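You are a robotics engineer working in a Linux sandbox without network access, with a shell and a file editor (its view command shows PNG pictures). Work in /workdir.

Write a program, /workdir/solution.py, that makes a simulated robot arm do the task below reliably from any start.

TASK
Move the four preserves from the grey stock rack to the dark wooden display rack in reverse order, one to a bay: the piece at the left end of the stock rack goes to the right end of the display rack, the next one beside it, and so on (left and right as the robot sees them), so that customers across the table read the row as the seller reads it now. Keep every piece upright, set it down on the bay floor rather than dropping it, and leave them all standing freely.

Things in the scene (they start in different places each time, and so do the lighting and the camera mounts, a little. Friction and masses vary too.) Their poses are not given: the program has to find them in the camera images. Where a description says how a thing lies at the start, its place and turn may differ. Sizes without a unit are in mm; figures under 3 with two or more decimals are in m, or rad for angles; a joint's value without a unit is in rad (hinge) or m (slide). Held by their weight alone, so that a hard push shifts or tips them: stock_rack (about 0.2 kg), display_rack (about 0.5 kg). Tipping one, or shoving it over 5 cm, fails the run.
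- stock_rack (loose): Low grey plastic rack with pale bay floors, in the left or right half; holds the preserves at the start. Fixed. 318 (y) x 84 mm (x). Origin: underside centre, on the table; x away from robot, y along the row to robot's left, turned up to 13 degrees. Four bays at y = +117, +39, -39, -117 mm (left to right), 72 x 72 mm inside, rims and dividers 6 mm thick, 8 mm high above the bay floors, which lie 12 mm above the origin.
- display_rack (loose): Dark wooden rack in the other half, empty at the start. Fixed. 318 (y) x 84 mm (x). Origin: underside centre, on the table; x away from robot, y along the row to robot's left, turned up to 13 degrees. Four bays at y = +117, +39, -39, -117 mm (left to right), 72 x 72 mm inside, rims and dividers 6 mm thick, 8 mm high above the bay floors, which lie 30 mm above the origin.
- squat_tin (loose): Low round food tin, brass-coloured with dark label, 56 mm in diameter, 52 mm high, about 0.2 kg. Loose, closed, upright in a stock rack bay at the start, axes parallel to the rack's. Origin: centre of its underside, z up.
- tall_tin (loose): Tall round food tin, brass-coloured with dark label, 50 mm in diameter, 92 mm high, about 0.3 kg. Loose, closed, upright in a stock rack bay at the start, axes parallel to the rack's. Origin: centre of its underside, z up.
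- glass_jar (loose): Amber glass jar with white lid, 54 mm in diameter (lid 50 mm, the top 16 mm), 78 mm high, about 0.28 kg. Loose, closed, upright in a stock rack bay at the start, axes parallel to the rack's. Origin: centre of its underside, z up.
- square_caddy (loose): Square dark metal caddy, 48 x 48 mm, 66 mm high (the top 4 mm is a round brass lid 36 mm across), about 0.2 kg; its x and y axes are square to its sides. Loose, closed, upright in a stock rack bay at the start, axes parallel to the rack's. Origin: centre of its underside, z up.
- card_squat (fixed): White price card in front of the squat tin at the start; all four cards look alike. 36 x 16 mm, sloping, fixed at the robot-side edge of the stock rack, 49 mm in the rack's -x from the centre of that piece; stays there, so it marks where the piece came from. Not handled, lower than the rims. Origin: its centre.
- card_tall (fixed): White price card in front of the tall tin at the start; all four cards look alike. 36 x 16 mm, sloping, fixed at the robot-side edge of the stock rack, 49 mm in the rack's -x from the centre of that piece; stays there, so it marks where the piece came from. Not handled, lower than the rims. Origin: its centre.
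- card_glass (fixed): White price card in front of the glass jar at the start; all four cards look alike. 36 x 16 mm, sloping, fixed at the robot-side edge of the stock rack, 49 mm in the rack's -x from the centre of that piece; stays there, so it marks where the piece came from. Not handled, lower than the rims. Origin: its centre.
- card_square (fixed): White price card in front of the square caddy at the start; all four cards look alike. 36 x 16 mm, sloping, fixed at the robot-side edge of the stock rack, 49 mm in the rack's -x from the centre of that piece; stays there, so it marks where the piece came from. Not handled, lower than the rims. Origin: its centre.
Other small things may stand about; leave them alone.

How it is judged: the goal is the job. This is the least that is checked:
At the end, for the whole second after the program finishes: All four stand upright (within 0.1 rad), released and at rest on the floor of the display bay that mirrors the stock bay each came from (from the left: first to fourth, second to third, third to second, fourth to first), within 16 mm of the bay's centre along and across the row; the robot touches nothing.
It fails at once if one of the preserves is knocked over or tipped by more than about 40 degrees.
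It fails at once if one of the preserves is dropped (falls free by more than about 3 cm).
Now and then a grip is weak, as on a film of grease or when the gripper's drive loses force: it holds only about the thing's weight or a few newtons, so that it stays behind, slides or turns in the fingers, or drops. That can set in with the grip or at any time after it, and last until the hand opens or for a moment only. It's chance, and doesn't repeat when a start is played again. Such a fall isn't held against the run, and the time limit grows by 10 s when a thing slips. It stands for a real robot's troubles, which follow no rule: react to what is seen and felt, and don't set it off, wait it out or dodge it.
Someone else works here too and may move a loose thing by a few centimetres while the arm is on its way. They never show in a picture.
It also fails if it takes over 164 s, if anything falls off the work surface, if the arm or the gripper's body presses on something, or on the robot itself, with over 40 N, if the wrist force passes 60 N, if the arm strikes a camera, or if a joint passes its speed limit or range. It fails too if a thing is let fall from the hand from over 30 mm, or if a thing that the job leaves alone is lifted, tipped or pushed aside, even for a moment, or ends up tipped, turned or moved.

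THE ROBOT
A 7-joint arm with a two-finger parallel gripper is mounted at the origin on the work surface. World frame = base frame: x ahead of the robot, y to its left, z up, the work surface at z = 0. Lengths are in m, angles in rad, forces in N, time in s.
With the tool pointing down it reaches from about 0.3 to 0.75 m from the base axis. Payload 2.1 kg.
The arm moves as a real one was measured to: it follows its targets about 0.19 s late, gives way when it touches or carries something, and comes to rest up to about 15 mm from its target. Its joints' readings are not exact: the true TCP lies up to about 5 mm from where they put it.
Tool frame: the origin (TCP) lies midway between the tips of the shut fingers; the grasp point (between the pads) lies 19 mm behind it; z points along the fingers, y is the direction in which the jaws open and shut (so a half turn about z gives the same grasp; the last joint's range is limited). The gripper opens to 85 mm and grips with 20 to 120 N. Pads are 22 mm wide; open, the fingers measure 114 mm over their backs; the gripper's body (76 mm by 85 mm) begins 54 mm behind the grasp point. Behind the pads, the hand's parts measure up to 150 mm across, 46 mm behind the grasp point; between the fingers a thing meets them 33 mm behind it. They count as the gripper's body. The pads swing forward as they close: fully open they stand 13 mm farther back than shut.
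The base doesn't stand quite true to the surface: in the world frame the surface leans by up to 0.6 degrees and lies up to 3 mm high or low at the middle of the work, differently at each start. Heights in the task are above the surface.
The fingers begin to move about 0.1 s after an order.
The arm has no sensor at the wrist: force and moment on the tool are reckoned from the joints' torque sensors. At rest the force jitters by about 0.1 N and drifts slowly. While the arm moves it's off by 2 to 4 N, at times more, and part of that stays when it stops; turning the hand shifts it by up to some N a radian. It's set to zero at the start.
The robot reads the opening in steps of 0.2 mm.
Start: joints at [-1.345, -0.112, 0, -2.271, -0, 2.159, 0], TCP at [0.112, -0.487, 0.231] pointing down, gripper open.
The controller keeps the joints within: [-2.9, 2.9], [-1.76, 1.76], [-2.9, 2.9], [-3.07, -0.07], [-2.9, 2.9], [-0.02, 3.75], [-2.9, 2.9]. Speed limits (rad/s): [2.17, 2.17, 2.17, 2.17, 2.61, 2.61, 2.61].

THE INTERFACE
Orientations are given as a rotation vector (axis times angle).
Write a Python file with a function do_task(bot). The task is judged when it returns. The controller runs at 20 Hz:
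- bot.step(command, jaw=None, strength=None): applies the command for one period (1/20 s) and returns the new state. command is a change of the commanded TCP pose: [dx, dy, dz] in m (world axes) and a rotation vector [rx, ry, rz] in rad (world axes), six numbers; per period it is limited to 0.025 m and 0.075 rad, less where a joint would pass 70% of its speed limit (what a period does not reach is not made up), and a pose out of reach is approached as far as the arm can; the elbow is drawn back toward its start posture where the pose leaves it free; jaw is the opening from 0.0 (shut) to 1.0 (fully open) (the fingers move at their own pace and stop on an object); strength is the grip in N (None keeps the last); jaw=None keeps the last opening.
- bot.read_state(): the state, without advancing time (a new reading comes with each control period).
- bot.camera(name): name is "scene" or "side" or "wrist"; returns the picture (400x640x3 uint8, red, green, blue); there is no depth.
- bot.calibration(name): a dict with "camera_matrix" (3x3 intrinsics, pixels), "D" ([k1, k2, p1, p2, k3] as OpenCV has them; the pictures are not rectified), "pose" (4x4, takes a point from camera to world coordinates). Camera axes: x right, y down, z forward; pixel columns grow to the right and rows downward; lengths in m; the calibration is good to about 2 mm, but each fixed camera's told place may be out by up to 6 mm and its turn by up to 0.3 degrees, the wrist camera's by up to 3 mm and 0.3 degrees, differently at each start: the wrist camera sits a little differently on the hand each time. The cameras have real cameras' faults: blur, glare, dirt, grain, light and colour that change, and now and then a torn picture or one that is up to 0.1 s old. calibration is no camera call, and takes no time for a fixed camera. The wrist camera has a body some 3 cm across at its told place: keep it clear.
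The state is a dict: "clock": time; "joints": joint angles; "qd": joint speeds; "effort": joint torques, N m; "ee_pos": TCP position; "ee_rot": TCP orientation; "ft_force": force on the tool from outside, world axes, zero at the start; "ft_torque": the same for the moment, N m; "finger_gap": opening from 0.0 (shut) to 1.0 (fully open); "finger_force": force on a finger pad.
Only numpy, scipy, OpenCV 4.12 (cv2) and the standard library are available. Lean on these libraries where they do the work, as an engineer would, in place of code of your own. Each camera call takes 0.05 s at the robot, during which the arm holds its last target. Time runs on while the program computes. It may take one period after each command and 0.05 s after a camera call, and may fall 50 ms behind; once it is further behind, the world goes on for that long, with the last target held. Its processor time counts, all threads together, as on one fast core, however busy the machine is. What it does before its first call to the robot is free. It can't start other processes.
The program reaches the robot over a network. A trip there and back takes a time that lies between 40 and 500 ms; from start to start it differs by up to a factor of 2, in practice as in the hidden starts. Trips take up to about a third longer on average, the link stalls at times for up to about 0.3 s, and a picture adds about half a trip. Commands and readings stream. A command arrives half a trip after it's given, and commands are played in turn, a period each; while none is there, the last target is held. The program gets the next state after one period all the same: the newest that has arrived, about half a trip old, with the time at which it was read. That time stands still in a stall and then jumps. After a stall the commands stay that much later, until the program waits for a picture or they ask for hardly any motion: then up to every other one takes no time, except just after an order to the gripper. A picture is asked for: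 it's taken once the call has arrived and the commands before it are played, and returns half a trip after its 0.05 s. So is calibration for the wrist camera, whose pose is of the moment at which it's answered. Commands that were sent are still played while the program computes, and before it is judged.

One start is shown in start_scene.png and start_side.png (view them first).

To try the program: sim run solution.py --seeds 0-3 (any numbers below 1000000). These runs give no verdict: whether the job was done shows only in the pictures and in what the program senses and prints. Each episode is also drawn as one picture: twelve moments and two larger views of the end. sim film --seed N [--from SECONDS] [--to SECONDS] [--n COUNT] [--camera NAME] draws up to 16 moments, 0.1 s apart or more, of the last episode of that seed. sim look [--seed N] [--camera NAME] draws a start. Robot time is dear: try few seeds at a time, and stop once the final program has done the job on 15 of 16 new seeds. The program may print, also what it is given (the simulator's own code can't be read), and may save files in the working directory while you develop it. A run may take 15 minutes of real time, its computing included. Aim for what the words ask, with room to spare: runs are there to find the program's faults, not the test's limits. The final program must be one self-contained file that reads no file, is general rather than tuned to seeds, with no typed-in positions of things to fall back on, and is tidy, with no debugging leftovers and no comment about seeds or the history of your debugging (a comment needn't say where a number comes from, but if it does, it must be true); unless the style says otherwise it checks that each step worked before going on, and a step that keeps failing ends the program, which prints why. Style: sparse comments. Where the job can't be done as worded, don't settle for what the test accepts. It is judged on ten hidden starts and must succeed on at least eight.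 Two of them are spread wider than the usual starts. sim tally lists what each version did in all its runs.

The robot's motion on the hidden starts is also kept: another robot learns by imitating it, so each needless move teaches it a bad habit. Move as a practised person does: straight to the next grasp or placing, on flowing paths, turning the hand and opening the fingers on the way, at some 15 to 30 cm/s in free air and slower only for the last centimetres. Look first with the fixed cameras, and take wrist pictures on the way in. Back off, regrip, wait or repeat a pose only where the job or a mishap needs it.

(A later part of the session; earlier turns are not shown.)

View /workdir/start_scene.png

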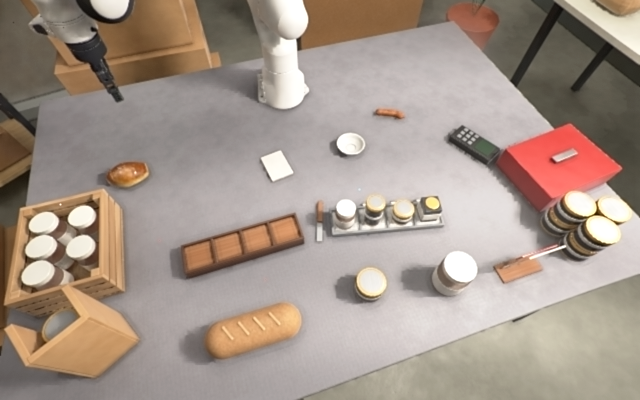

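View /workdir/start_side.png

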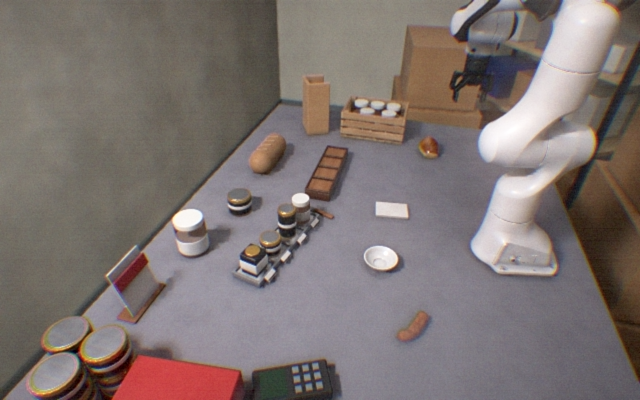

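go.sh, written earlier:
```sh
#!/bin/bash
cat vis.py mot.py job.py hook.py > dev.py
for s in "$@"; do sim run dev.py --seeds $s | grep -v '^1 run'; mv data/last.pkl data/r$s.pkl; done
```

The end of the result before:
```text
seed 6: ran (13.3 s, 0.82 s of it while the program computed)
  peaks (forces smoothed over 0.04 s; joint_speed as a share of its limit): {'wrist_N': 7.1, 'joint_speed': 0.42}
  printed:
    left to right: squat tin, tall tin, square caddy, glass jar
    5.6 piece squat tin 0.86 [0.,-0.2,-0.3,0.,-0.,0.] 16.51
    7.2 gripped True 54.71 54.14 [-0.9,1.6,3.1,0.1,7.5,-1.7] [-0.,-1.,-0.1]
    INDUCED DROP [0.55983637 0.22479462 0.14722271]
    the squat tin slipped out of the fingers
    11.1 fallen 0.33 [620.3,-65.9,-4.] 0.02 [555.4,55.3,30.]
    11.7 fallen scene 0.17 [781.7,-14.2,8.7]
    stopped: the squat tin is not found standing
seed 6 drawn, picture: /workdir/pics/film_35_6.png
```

```bash
cd /workdir; sim film --seed 6 --from 8.6 --to 10.2 --n 12 --camera side; python3 t3.py 6 8.4 9.8
```

View /workdir/pics/film_35_6.png

```text
picture: /workdir/pics/part_1_6.png
tool [-0.     -0.      0.2804  1.    ]
8.43 [551.8 242.5 157.4] [561.6 347.6 148.5] [-0.2  1.1 -0.7] 54.7 54.4 
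8.48 [551.9 228.5 157.4] [561.4 331.7 149.1] [-0.2 -0.4 -0.8] 54.7 54.4 
8.53 [551.9 214.5 157.4] [561.1 315.4 149.1] [-0.4  0.1 -1.4] 54.7 54.4 
8.58 [551.9 200.5 157.4] [561.1 299.4 148.9] [-0.1 -0.3 -1.3] 54.7 54.4 
8.63 [551.9 186.5 157.4] [561.2 283.7 148.5] [ 0.2  0.6 -2.7] 54.7 54.4 
8.68 [551.9 172.5 157.4] [561.1 268.5 148.1] [ 0.   0.1 -1.4] 54.7 54.4 
8.72 [551.9 158.5 157.4] [560.8 256.  147.7] [ 0.  -0.3 -1.4] 54.7 54.4 
8.78 [551.9 144.5 157.4] [560.4 239.1 147.4] [-0.9  0.2 -1.6] 54.7 54.4 
8.83 [551.9 130.5 157.4] [559.8 224.8 147.2] [-0.5 -0.  -1.6] 54.7 54.4 
8.88 [551.9 116.5 157.4] [559.3 210.7 147.2] [ 0.1 -0.1 -2. ] 54.7 54.4 {'jaw': 0.7036768149882904}
8.93 [551.9 102.5 157.4] [558.7 196.6 147.2] [ 0.1  0.2 -1.4] 54.7 54.4 
8.98 [551.9  88.5 157.4] [558.1 182.6 147.4] [-0.5  1.3 -1.5] 54.7 54.4 
9.03 [551.9  74.5 157.4] [557.6 168.5 147.6] [ 0.2  0.1 -1.5] 54.7 54.4 
9.08 [551.9  60.5 157.4] [557.1 154.4 147.8] [-0.  -0.7 -1.6] 54.7 54.4 {'jaw': 0.0}
9.14 [552.   46.5 157.4] [556.7 137.8 148. ] [-0.8 -0.1  0.7] 58.8 0.0 
9.18 [552.   32.5 157.4] [556.6 126.  148.6] [ 0.1 -0.6 -0.7] 59.7 0.0 
9.23 [552.   18.5 157.4] [556.5 111.9 149.6] [-0.2 -0.3  1.5] 59.7 0.0 
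9.28 [552.    4.5 157.4] [556.4  97.7 150.6] [ 0.5  0.  -0.4] 59.7 0.0 
9.33 [552.   -9.5 157.4] [556.2  83.5 151.5] [ 0.4 -1.1 -0.7] 56.3 0.0 
9.38 [552.  -23.5 157.4] [555.8  69.4 152.2] [ 0.1 -0.4 -0.2] 49.2 0.0 
9.43 [552.  -37.5 157.4] [555.4  55.3 152.6] [-0.  -0.6 -0.1] 41.7 0.0 
9.48 [552.  -37.5 158.2] [554.9  41.2 152.9] [ 0.2 -0.3  0.1] 34.1 0.0 {'jaw': 1.0}
9.53 [552.  -37.5 158.2] [554.4  27.1 153. ] [0.2 0.2 1.5] 26.8 0.0 {'jaw': 1.0}
9.58 [552.  -37.5 158.2] [553.9  13.1 153. ] [ 0.5  0.6 -1. ] 19.2 0.0 {'jaw': 1.0}
9.63 [552.  -37.  158.2] [553.5  -0.8 153. ] [ 0.9  0.3 -0.3] 11.7 0.0 
9.69 [552.1 -35.7 158.1] [553.1 -17.  153. ] [-0.4 -0.8 -0.5] 3.0 0.0 
9.73 [552.4 -32.7 158. ] [552.7 -27.6 153.1] [-0.8 -1.8 -0. ] 5.3 0.0 
9.79 [552.7 -27.8 157.9] [552.1 -39.  153.2] [-0.7 -2.8 -0. ] 13.7 0.0
```

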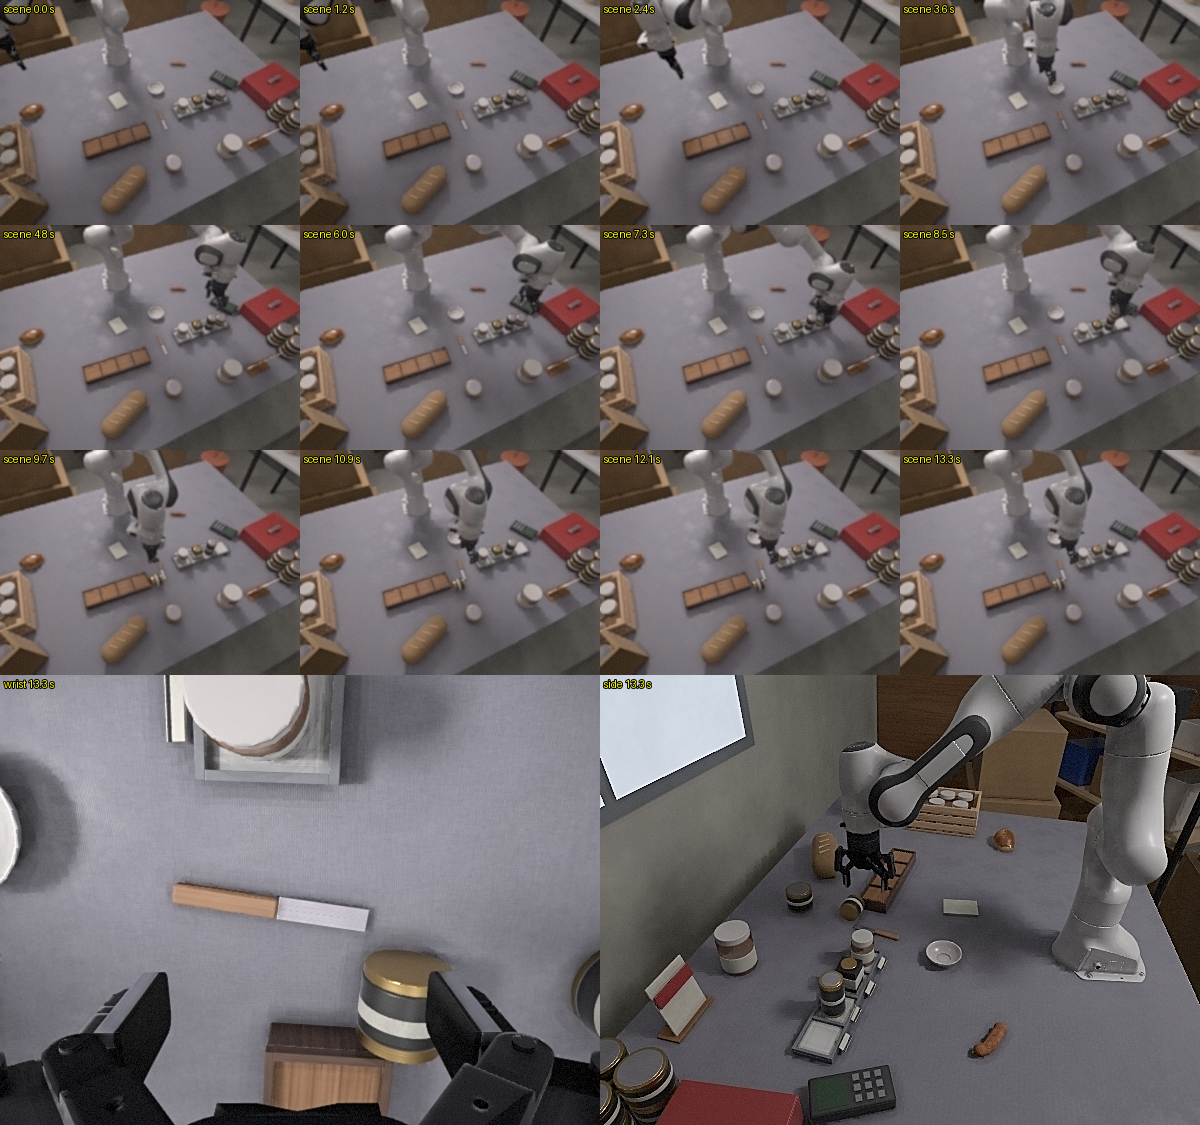

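```bash
cd /workdir; cat > slips.py <<'E'
import pickle,sys,numpy as np
for sd in sys.argv[1:]:
    S=pickle.load(open(f'data/r{sd}.pkl','rb'))['steps'];held=False;out=[];t0=0
    for p,k,s in S:
        if k.get('jaw')==1: held=False;shut=False
        if k.get('jaw')==0: shut=True;held=False
        if 'shut' in dir() and shut and not held and s['finger_force']>45: held=True;t0=s['clock']
        if held and s['finger_force']<45: out.append('%.2f(+%.2f):%.0fN/%.1f'%(s['clock'],s['clock']-t0,s['finger_force'],s['finger_gap']*85))
    print(sd,' '.join(out[:30]))
E
./go.sh 7 8 9 10 11 12 > o.txt; grep -v 'track\|final\|piece \|gripped True' o.txt | cut -c1-170; python3 slips.py 0 1 2 3 4 5 7 8 9 10 11 12
```

```text
seed 7: ran (46.33 s, 0.92 s of it while the program computed)
  peaks (forces smoothed over 0.04 s; joint_speed as a share of its limit): {'wrist_N': 8.63, 'joint_speed': 0.39}
  printed:
    left to right: tall tin, square caddy, squat tin, glass jar
    7.9 inhand 0.93 [92.6] [-0.6,3.1,2.,2.2,-2.5,-0.]
    9.6 touch [0.1,0.4,0.4,-7.2,-0.8,-9.9] [-1.8,-0.3,-0.]
    10.0 inhand 0.94 [93.7] [-0.8,-0.7,0.8,5.8,-1.3,0.1]
    10.1 seated? [0.1,-5.,-1.1] 0.01
    17.3 inhand 0.82 [82.2] [-1.3,1.,4.4,18.1,2.9,1.8]
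    19.5 touch [3.1,0.4,2.4,-8.2,-5.5,3.4] [-0.5,-0.5,0.7]
    20.0 inhand 0.71 [70.8,33.6,33.4,58.2,62.7,51.,36.7,32.8] [-0.8,0.9,2.7,0.6,-0.7,-1.1]
    20.0 seated? [3.8,-2.4,2.7] 0.02
    28.5 inhand 0.94 [93.7] [-1.,-2.,3.,-5.,0.2,-0.]
    30.4 touch [0.5,0.1,-2.4,-3.5,-0.2,-5.1] [-0.8,-0.6,0.9]
    30.9 inhand 0.91 [91.3] [-0.5,-0.4,0.4,0.9,1.8,0.]
    31.0 seated? [2.8,-8.9,-1.3] 0.00
    40.6 inhand 0.82 [82.] [-1.5,2.4,12.,3.2,-1.9,0.]
    42.8 touch [1.4,1.5,-2.,0.6,-2.3,-8.3] [-0.8,-1.1,-0.4]
    43.2 inhand 0.60 [59.7,34.7,32.5,41.4,56.8,27.7,28.6,28.3] [-0.3,0.2,3.7,2.,-3.,0.]
    43.3 seated? [4.1,1.5,2.6] 0.01
    all four stand in the display rack
    44.9 END 0.48 [619.1,329.3,8.6] [616.3,341.7,0.]
    44.9   end 0.49 [2.8,5.2,0.]
    44.9   end 0.75 [7.5,3.1,-0.]
    44.9   end 0.42 [4.4,10.4,0.]
    44.9   end 0.80 [6.6,14.6,0.]
seed 7 drawn, picture: /workdir/pics/film_36_7.png
seed 8: ran (52.85 s, 1.07 s of it while the program computed)
  peaks (forces smoothed over 0.04 s; joint_speed as a share of its limit): {'wrist_N': 7.32, 'joint_speed': 0.4}; upsets: ['display_rack was moved 16 mm at 10.6 s']
  printed:
    left to right: squat tin, tall tin, glass jar, square caddy
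    11.9 inhand 0.91 [90.8] [-0.6,2.6,5.2,2.4,-0.6,-0.]
    14.2 touch [1.4,-0.3,-0.3,2.8,-3.2,5.8] [-1.3,3.1,1.8]
    14.7 inhand 0.89 [89.] [-0.1,0.4,3.,-5.1,0.7,-0.]
    14.8 seated? [3.8,1.8,0.4] 0.00
    the grip on the tall tin has gone weak
    26.1 inhand 0.91 [90.6] [-0.5,4.1,1.7,8.7,-7.4,0.1]
    28.2 touch [2.4,-0.5,1.,6.,-1.2,12.1] [-1.6,1.7,0.7]
    28.7 inhand 0.87 [86.5] [-0.2,0.8,1.3,-2.6,-1.8,-0.]
    28.8 seated? [2.7,1.7,-0.2] 0.01
    37.0 inhand 0.81 [80.7] [-0.8,2.2,0.9,-2.4,-6.,0.1]
    38.9 touch [3.4,-0.3,4.7,3.2,-2.,-1.6] [-1.1,1.8,0.6]
    39.4 inhand 0.80 [79.9,36.7,48.1,58.7,69.6,37.3,35.9,35.7] [0.8,-0.1,0.6,-8.3,-5.9,-0.1]
    39.5 seated? [5.1,2.3,1.8] 0.01
    46.9 inhand 0.78 [77.6,40.5,50.9,64.9,67.3,47.1,40.8,30.3] [-1.1,3.7,3.,17.7,-1.5,-0.5]
    49.2 touch [2.9,0.8,2.3,7.8,-3.7,-2.4] [-2.1,1.1,1.5]
    49.8 inhand 0.64 [63.8,23.2,39.9,55.,61.4,35.3,23.7,26.2] [-0.,0.4,3.4,11.9,0.9,0.6]
    49.8 seated? [3.7,-6.5,3.2] 0.02
    all four stand in the display rack
    51.4 END 0.37 [619.5,-194.3,0.5] [613.5,-206.5,0.]
    51.4   end 0.42 [6.2,0.6,0.]
    51.4   end 0.46 [2.3,0.5,0.]
    51.4   end 0.68 [4.6,0.3,-0.]
    51.4   end 0.62 [2.7,-3.,-0.]
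seed 8 drawn, picture: /workdir/pics/film_37_8.png
seed 9: ran (48.85 s, 0.97 s of it while the program computed)
  peaks (forces smoothed over 0.04 s; joint_speed as a share of its limit): {'wrist_N': 6.88, 'joint_speed': 0.3}; upsets: ['display_rack was moved 22 mm at 7.9 s']
  printed:
    left to right: squat tin, glass jar, square caddy, tall tin
    8.5 inhand 1.00 [99.9] [0.8,3.3,3.,-2.7,-3.,0.]
    10.6 touch [1.7,1.2,0.6,-3.5,0.3,-11.2] [-1.4,-0.6,0.9]
    11.2 inhand 0.95 [94.7] [0.5,-0.,2.7,1.8,-1.8,0.]
    11.2 seated? [2.2,-6.5,-0.6] 0.00
    18.7 inhand 0.85 [84.5] [1.3,-0.2,1.7,3.9,-2.1,0.]
    21.1 touch [2.,-1.6,-1.1,-13.,-1.8,4.1] [-0.8,-1.,-0.6]
    21.7 inhand 0.87 [87.3] [-0.7,-0.,1.9,13.6,4.2,0.]
    21.8 seated? [1.8,-6.4,0.3] 0.01
    30.7 inhand 0.94 [94.2] [0.6,1.8,9.7,17.4,2.8,0.2]
    32.4 touch [0.1,-0.7,2.1,-3.6,4.2,1.2] [-0.7,-0.5,-0.8]
    33.1 inhand 0.71 [71.4,23.9,52.6,52.6,64.,30.,29.9,29.] [-1.,0.4,0.2,2.8,1.,0.5]
    33.1 seated? [1.5,-4.9,2.5] 0.01
    43.0 inhand 0.91 [91.2] [1.9,-0.7,0.2,4.8,-0.5,0.]
    45.2 touch [2.4,-0.3,-1.5,-9.6,-2.6,-0.4] [-0.9,-0.5,-0.5]
    45.8 inhand 0.92 [92.1] [-0.4,-0.9,0.8,10.7,0.2,0.1]
    45.8 seated? [4.1,-7.3,-1.1] 0.01
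    all four stand in the display rack
    47.3 END 0.40 [639.8,219.4,-0.2] [662.5,225.8,0.]
    47.3   end 0.38 [0.1,-8.9,0.]
    47.3   end 0.74 [4.,-8.4,-0.]
    47.3   end 0.46 [3.9,-8.9,0.]
    47.3   end 0.31 [5.5,-6.9,0.]
seed 9 drawn, picture: /workdir/pics/film_38_9.png
seed 10: ran (51.13 s, 1.61 s of it while the program computed)
  peaks (forces smoothed over 0.04 s; joint_speed as a share of its limit): {'wrist_N': 6.94, 'joint_speed': 0.44}
  printed:
    left to right: square caddy, tall tin, squat tin, glass jar
    the grip on the square caddy has gone weak
    the square caddy slipped out of the fingers
    9.7 fallen 0.87 [612.7,325.3,13.6] 0.01 [615.9,326.2,30.]
    15.7 inhand 0.90 [89.8] [-1.2,3.2,3.7,15.2,2.3,1.9]
    16.8 check True [-2.1,3.3,11.9,12.2,-1.5,10.3] [-1.4,-0.6,2.4]
    17.2 inhand 0.95 [94.9] [-0.2,0.2,2.,11.6,2.6,1.6]
    17.2 seated? [4.6,5.,2.] 0.02
    17.2 touch [2.6,1.2,11.5,8.1,-11.4,4.2] [-1.4,-0.6,2.4]
    17.7 inhand 0.85 [84.7] [-0.2,0.3,0.3,10.2,1.5,2.]
    17.8 seated? [6.3,-0.5,1.4] 0.03
    26.6 inhand 0.97 [96.6] [-1.1,4.,4.8,10.1,-11.5,-0.1]
    28.6 touch [2.7,-0.6,-1.1,5.2,-5.2,-2.4] [-0.5,0.3,-0.3]
    29.1 inhand 0.95 [94.5] [-0.4,0.4,0.7,-1.,4.4,0.]
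    29.2 seated? [4.2,2.3,-0.6] 0.01
    37.2 inhand 1.00 [99.9] [-2.1,0.8,1.4,4.,-2.2,0.]
    39.1 touch [2.2,-0.8,-0.,2.3,-2.5,-1.1] [-0.9,0.3,0.5]
    39.7 inhand 0.95 [95.5] [-0.,0.1,0.5,-0.6,0.1,-0.]
    39.7 seated? [2.4,-0.1,-1.] 0.01
    46.4 inhand 0.88 [87.7] [-2.6,2.6,2.5,8.1,-2.8,-0.]
    47.7 touch [-3.,1.4,1.2,0.4,3.,0.8] [-3.2,0.6,7.7]
    48.3 inhand 0.89 [89.2] [-0.3,-0.,-1.1,1.8,0.8,0.]
    48.3 seated? [-2.7,3.7,0.5] 0.01
    all four stand in the display rack
    49.7 END 0.30 [487.9,-276.,0.6] [491.3,-281.1,0.]
    49.7   end 0.76 [11.8,-4.,-0.]
    49.7   end 0.47 [2.9,1.6,0.]
    49.7   end 0.41 [-0.7,0.4,0.]
    49.7   end 0.57 [-5.7,2.4,0.]
seed 10 drawn, picture: /workdir/pics/film_39_10.png
seed 11: ran (55.73 s, 1.34 s of it while the program computed)
  peaks (forces smoothed over 0.04 s; joint_speed as a share of its limit): {'wrist_N': 7.85, 'joint_speed': 0.46}
  printed:
    left to right: square caddy, squat tin, glass jar, tall tin
    11.3 inhand 0.89 [88.8] [1.2,2.5,0.5,10.5,-1.7,-2.3]
    13.1 touch [1.1,1.3,-0.2,6.2,-3.7,3.7] [-0.8,1.6,1.9]
    13.6 inhand 0.85 [84.6] [-0.2,-0.,-0.3,8.,-3.,3.6]
    13.6 seated? [2.4,3.1,1.1] 0.02
    23.1 inhand 0.95 [95.1] [1.,1.9,2.,-1.7,-3.9,0.]
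    24.5 touch [-0.6,1.5,3.5,7.,5.7,-2.7] [-1.5,0.,2.]
    25.0 inhand 0.87 [87.3] [-1.,-2.5,-4.,7.,-1.1,0.]
    25.1 seated? [1.8,2.5,1.6] 0.02
    33.3 inhand 0.81 [81.4] [1.,2.7,2.4,1.3,-5.3,0.1]
    35.0 touch [3.6,-0.3,1.3,5.3,-1.7,-2.8] [-0.8,0.6,1.3]
    35.5 inhand 0.80 [80.4] [0.8,0.1,0.5,-6.9,-1.8,-0.1]
    35.6 seated? [5.5,0.5,0.4] 0.01
    42.8 inhand 0.88 [88.2] [1.4,1.4,2.9,-2.8,-6.7,0.1]
    45.0 touch [1.3,-0.4,-2.8,5.9,-1.7,-2.9] [-1.7,-1.2,1.2]
    45.5 inhand 0.88 [88.2] [-0.2,-0.3,0.9,-13.1,-6.7,-0.2]
    45.6 seated? [2.3,17.,-0.6] 0.01
    47.0 seated? [1.6,16.4,0.] 0.00
    50.2 inhand 0.89 [88.6] [2.,-1.2,0.5,-9.6,-6.9,0.1]
    52.3 touch [0.9,-1.6,-0.8,-6.7,-0.1,2.6] [-0.9,0.1,0.5]
    52.8 inhand 0.89 [89.4] [0.1,0.1,1.8,-5.,-8.,0.]
    52.8 seated? [1.2,-9.6,0.] 0.02
    all four stand in the display rack
    54.2 END 0.38 [556.4,-265.3,-1.3] [560.6,-263.2,-0.]
    54.2   end 0.65 [3.1,3.3,0.]
    54.2   end 0.41 [1.,5.1,-0.]
    54.2   end 0.78 [5.9,3.1,-0.]
    54.3   end 0.32 [-1.1,-0.9,0.]
seed 11 drawn, picture: /workdir/pics/film_40_11.png
seed 12: ran (51.38 s, 0.92 s of it while the program computed)
  peaks (forces smoothed over 0.04 s; joint_speed as a share of its limit): {'wrist_N': 8.81, 'joint_speed': 0.36}
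  printed:
    left to right: squat tin, tall tin, glass jar, square caddy
    8.5 inhand 0.96 [96.3] [0.4,2.8,2.5,-3.4,2.6,0.1]
    10.4 touch [2.5,-1.7,1.9,-11.2,-10.2,8.7] [-2.,0.7,2.2]
    10.8 inhand 0.91 [91.4] [0.3,0.2,3.3,2.8,-3.1,0.1]
    11.2   scene 0.44 [-2.5,-3.8,-0.] 1.37
    12.5 seated? [2.6,-5.1,-0.2] 0.00
    20.3 inhand 0.95 [94.8] [0.4,-2.5,0.8,-4.4,-6.6,-0.]
    22.1 touch [3.4,1.,2.,-5.3,-4.8,4.] [-1.9,1.,-0.5]
    22.6 inhand 0.94 [93.9] [-0.3,-0.5,1.5,7.1,-4.1,0.1]
    22.6 seated? [6.2,-3.3,1.3] 0.02
    the grip on the glass jar has gone weak
    34.0 inhand 0.88 [87.9] [-1.2,-5.1,0.8,-5.5,-1.2,-0.]
    35.6 touch [2.5,0.6,3.5,-4.9,-0.7,0.8] [-0.9,1.4,0.8]
    36.0 inhand 0.83 [83.] [-0.1,-1.1,0.1,1.5,-3.,0.]
    36.0 seated? [5.7,-3.8,2.2] 0.01
    46.4 inhand 0.81 [81.3] [-0.3,-1.2,-2.7,12.9,-4.8,3.]
    47.6 check True [-0.1,-1.,8.,-6.2,4.4,-2.3] [-1.6,-0.7,1.6]
    48.0 inhand 0.64 [64.2,38.6,49.9,49.5,53.9,53.7,31.8,28.8] [0.2,0.,0.3,2.9,-3.8,0.2]
    48.0 seated? [4.2,-5.1,3.5] 0.00
    48.0 touch [1.2,0.5,7.9,-2.1,-1.,-5.9] [-1.6,-0.7,1.6]
    48.5 inhand 0.83 [83.2] [-0.,0.1,1.4,16.7,-6.,0.4]
    48.5 seated? [4.4,-3.7,4.] 0.02
    all four stand in the display rack
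    49.9 END 0.25 [573.9,323.4,2.] [569.1,319.6,-0.]
    49.9   end 0.40 [-3.3,-7.7,0.]
    49.9   end 0.44 [-2.7,-5.7,0.]
    49.9   end 0.76 [-1.,-9.8,-0.]
    49.9   end 0.85 [-3.2,-13.9,-0.]
seed 12 drawn, picture: /workdir/pics/film_41_12.png
0 
1 14.22(+0.34):44N/54.9 14.28(+0.40):38N/54.9 14.33(+0.45):38N/54.9 14.38(+0.50):38N/54.9 14.43(+0.55):38N/54.9 14.48(+0.60):37N/54.9 14.53(+0.64):37N/54.9 14.58(+0.70):37N/54.9 14.63(+0.75):37N/54.9 14.68(+0.80):37N/54.9 14.73(+0.85):37N/54.9 14.78(+0.89):37N/54.9 14.83(+0.95):37N/54.9 14.88(+1.00):37N/54.9 14.93(+1.05):37N/54.9 14.98(+1.10):37N/54.9 15.03(+1.14):37N/54.9 15.08(+1.20):37N/54.9 15.13(+1.25):37N/54.9 15.18(+1.30):37N/54.9 15.23(+1.35):37N/54.9 15.28(+1.39):37N/54.9 15.32(+1.44):37N/54.9 15.38(+1.50):37N/54.9 15.43(+1.54):37N/54.9 15.48(+1.60):37N/54.9 15.53(+1.65):37N/54.9 15.57(+1.69):37N/54.9 15.63(+1.75):37N/54.9 15.68(+1.80):37N/54.9
2 
3 
4 6.92(+0.31):37N/47.4 6.97(+0.35):21N/47.6 7.02(+0.40):19N/47.6 7.07(+0.45):18N/47.6 7.12(+0.51):18N/47.6 7.17(+0.56):17N/47.6 7.22(+0.60):16N/47.6 7.27(+0.65):14N/47.6 7.33(+0.71):10N/47.6 7.37(+0.75):12N/47.4 7.42(+0.80):0N/44.0 7.47(+0.85):0N/36.2 7.53(+0.91):0N/26.8 7.57(+0.95):0N/20.1 7.62(+1.01):0N/10.8 7.67(+1.06):0N/2.7 7.72(+1.10):0N/0.2
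5 
7 
8 20.58(+0.25):27N/49.2 20.63(+0.30):7N/49.7 20.69(+0.36):5N/49.7 20.73(+0.40):5N/49.7 20.78(+0.45):5N/49.7 20.84(+0.51):5N/49.7 20.88(+0.55):5N/49.7 20.93(+0.60):5N/49.7 20.98(+0.64):5N/49.7 21.04(+0.71):5N/49.7 21.09(+0.76):5N/49.7 21.13(+0.80):5N/49.7 21.18(+0.84):5N/49.7 21.23(+0.90):5N/49.7
9 
10 7.32(+0.24):41N/47.4 7.38(+0.30):31N/47.4 7.42(+0.34):31N/47.4 7.47(+0.39):31N/47.4 7.53(+0.45):30N/47.4 7.58(+0.50):30N/47.4 7.62(+0.54):30N/47.4 7.67(+0.60):29N/47.4 7.72(+0.65):26N/47.4 7.77(+0.69):22N/47.4 7.83(+0.75):15N/47.4 7.88(+0.80):25N/46.7 7.92(+0.85):0N/40.1 7.97(+0.90):0N/32.3
11 
12 27.90(+0.30):19N/52.9 27.95(+0.35):16N/52.9 27.95(+0.35):16N/52.9 28.05(+0.45):15N/52.9 28.09(+0.49):15N/52.9 28.15(+0.55):14N/52.9 28.20(+0.60):42N/51.7
```

```bash
cd /workdir; awk '/^seed 9: ran/,/^seed 9 drawn/' o.txt | grep -A1 'track disp'|grep -v '^--'; awk '/^seed 11: ran/,/^seed 11 drawn/' o.txt | tail -28; python3 - <<'E'
import pickle,cv2,numpy as np
from dbg import sheet
out=[]
for sd,idx in ((9,[1,2,4,5]),(11,[10,11,12,13]),(7,[7,8,10,11])):
    L=pickle.load(open(f'data/r{sd}.pkl','rb'));ims=[];last=None
    for im,at in L['views']:
        if last is None or not np.array_equal(im,last): ims.append(cv2.resize(im,None,fx=2,fy=2))
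        last=im
        for a in at: cv2.circle(ims[-1],tuple(np.round(a*2+.5).astype(int)),1,(255,0,0),-1)
    out+=[ims[i][:620,390:890] for i in idx]
sheet(out,4)
E
```

View /workdir/z.png

```text
    8.5 track display rack 0.69 [-9.5,-18.6,-1.4] -1.92
    8.6   final 0.71 [-9.5,-18.3,-1.4] -1.42 [0.,-2.5,0.]
    11.2 track display rack 0.62 [-3.4,3.4,-3.6] 0.44
    11.2   final 0.71 [-3.5,7.5,-3.4] -4.81 [-2.5,6.,0.]
    18.7 track display rack 0.76 [1.5,-2.7,1.7] -0.31
    18.8   final 0.76 [1.5,-2.6,1.9] 0.47 [-2.5,6.,0.]
    21.7 track display rack 0.74 [-1.6,2.8,-2.8] 0.33
    21.8   final 0.77 [-1.5,2.8,-3.2] -2.75 [0.,6.,0.]
    30.8 track display rack 0.78 [0.4,-2.1,-1.6] -0.45
    30.8   final 0.76 [0.,-2.8,-0.5] -0.05 [-2.5,4.,0.]
    33.1 track display rack 0.78 [-1.9,2.9,0.4] 0.34
    33.1   final 0.77 [-1.9,3.7,-0.] -0.06 [-2.5,6.,0.]
    43.0 track display rack 0.68 [0.2,-2.2,-0.1] -0.50
    43.0   final 0.79 [0.5,-5.7,-0.1] -0.19 [-2.5,2.5,0.]
    45.8 track display rack 0.76 [-1.9,3.6,-0.5] 0.65
    45.8   final 0.71 [-2.1,5.,-0.7] -0.88 [-2.5,4.,0.]
    42.8 inhand 0.88 [88.2] [1.4,1.4,2.9,-2.8,-6.7,0.1]
    42.8 track display rack 0.52 [1.8,9.5,3.1] 0.53
    42.9   final 0.65 [2.,5.9,2.4] 1.10 [-4.,2.5,0.]
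    45.0 touch [1.3,-0.4,-2.8,5.9,-1.7,-2.9] [-1.7,-1.2,1.2]
    45.5 inhand 0.88 [88.2] [-0.2,-0.3,0.9,-13.1,-6.7,-0.2]
    45.5 track display rack 0.52 [-3.2,-15.2,-4.3] -0.56
    45.6   final 0.52 [-3.3,-15.2,-4.1] -3.00 [-4.,2.5,0.]
    45.6 seated? [2.3,17.,-0.6] 0.01
    47.0 track display rack 0.64 [0.6,-1.,-2.8] 0.79
    47.0   final 0.63 [1.,-0.6,-3.2] -2.12 [-2.5,-4.,0.]
    47.0 piece tall tin 0.89 [-0.8,-0.4,0.,0.,-0.,0.] 27.92
    47.0 seated? [1.6,16.4,0.] 0.00
    48.6 gripped True 48.76 52.80 [-1.,0.7,3.2,3.3,9.4,-0.9] [-0.4,-0.2,-1.3]
    50.2 inhand 0.89 [88.6] [2.,-1.2,0.5,-9.6,-6.9,0.1]
    50.2 track display rack 0.75 [0.9,5.3,0.7] -0.33
    50.3   final 0.75 [1.,5.4,0.8] -1.27 [-4.,-6.,0.]
    52.3 touch [0.9,-1.6,-0.8,-6.7,-0.1,2.6] [-0.9,0.1,0.5]
    52.8 inhand 0.89 [89.4] [0.1,0.1,1.8,-5.,-8.,0.]
    52.8 track display rack 0.51 [-1.6,6.8,-2.5] -0.30
    52.8   final 0.53 [-1.3,8.2,-2.7] -3.94 [-4.,2.5,0.]
    52.8 seated? [1.2,-9.6,0.] 0.02
    all four stand in the display rack
    54.2 END 0.38 [556.4,-265.3,-1.3] [560.6,-263.2,-0.]
    54.2   end 0.65 [3.1,3.3,0.]
    54.2   end 0.41 [1.,5.1,-0.]
    54.2   end 0.78 [5.9,3.1,-0.]
    54.3   end 0.32 [-1.1,-0.9,0.]
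seed 11 drawn, picture: /workdir/pics/film_40_11.png
```

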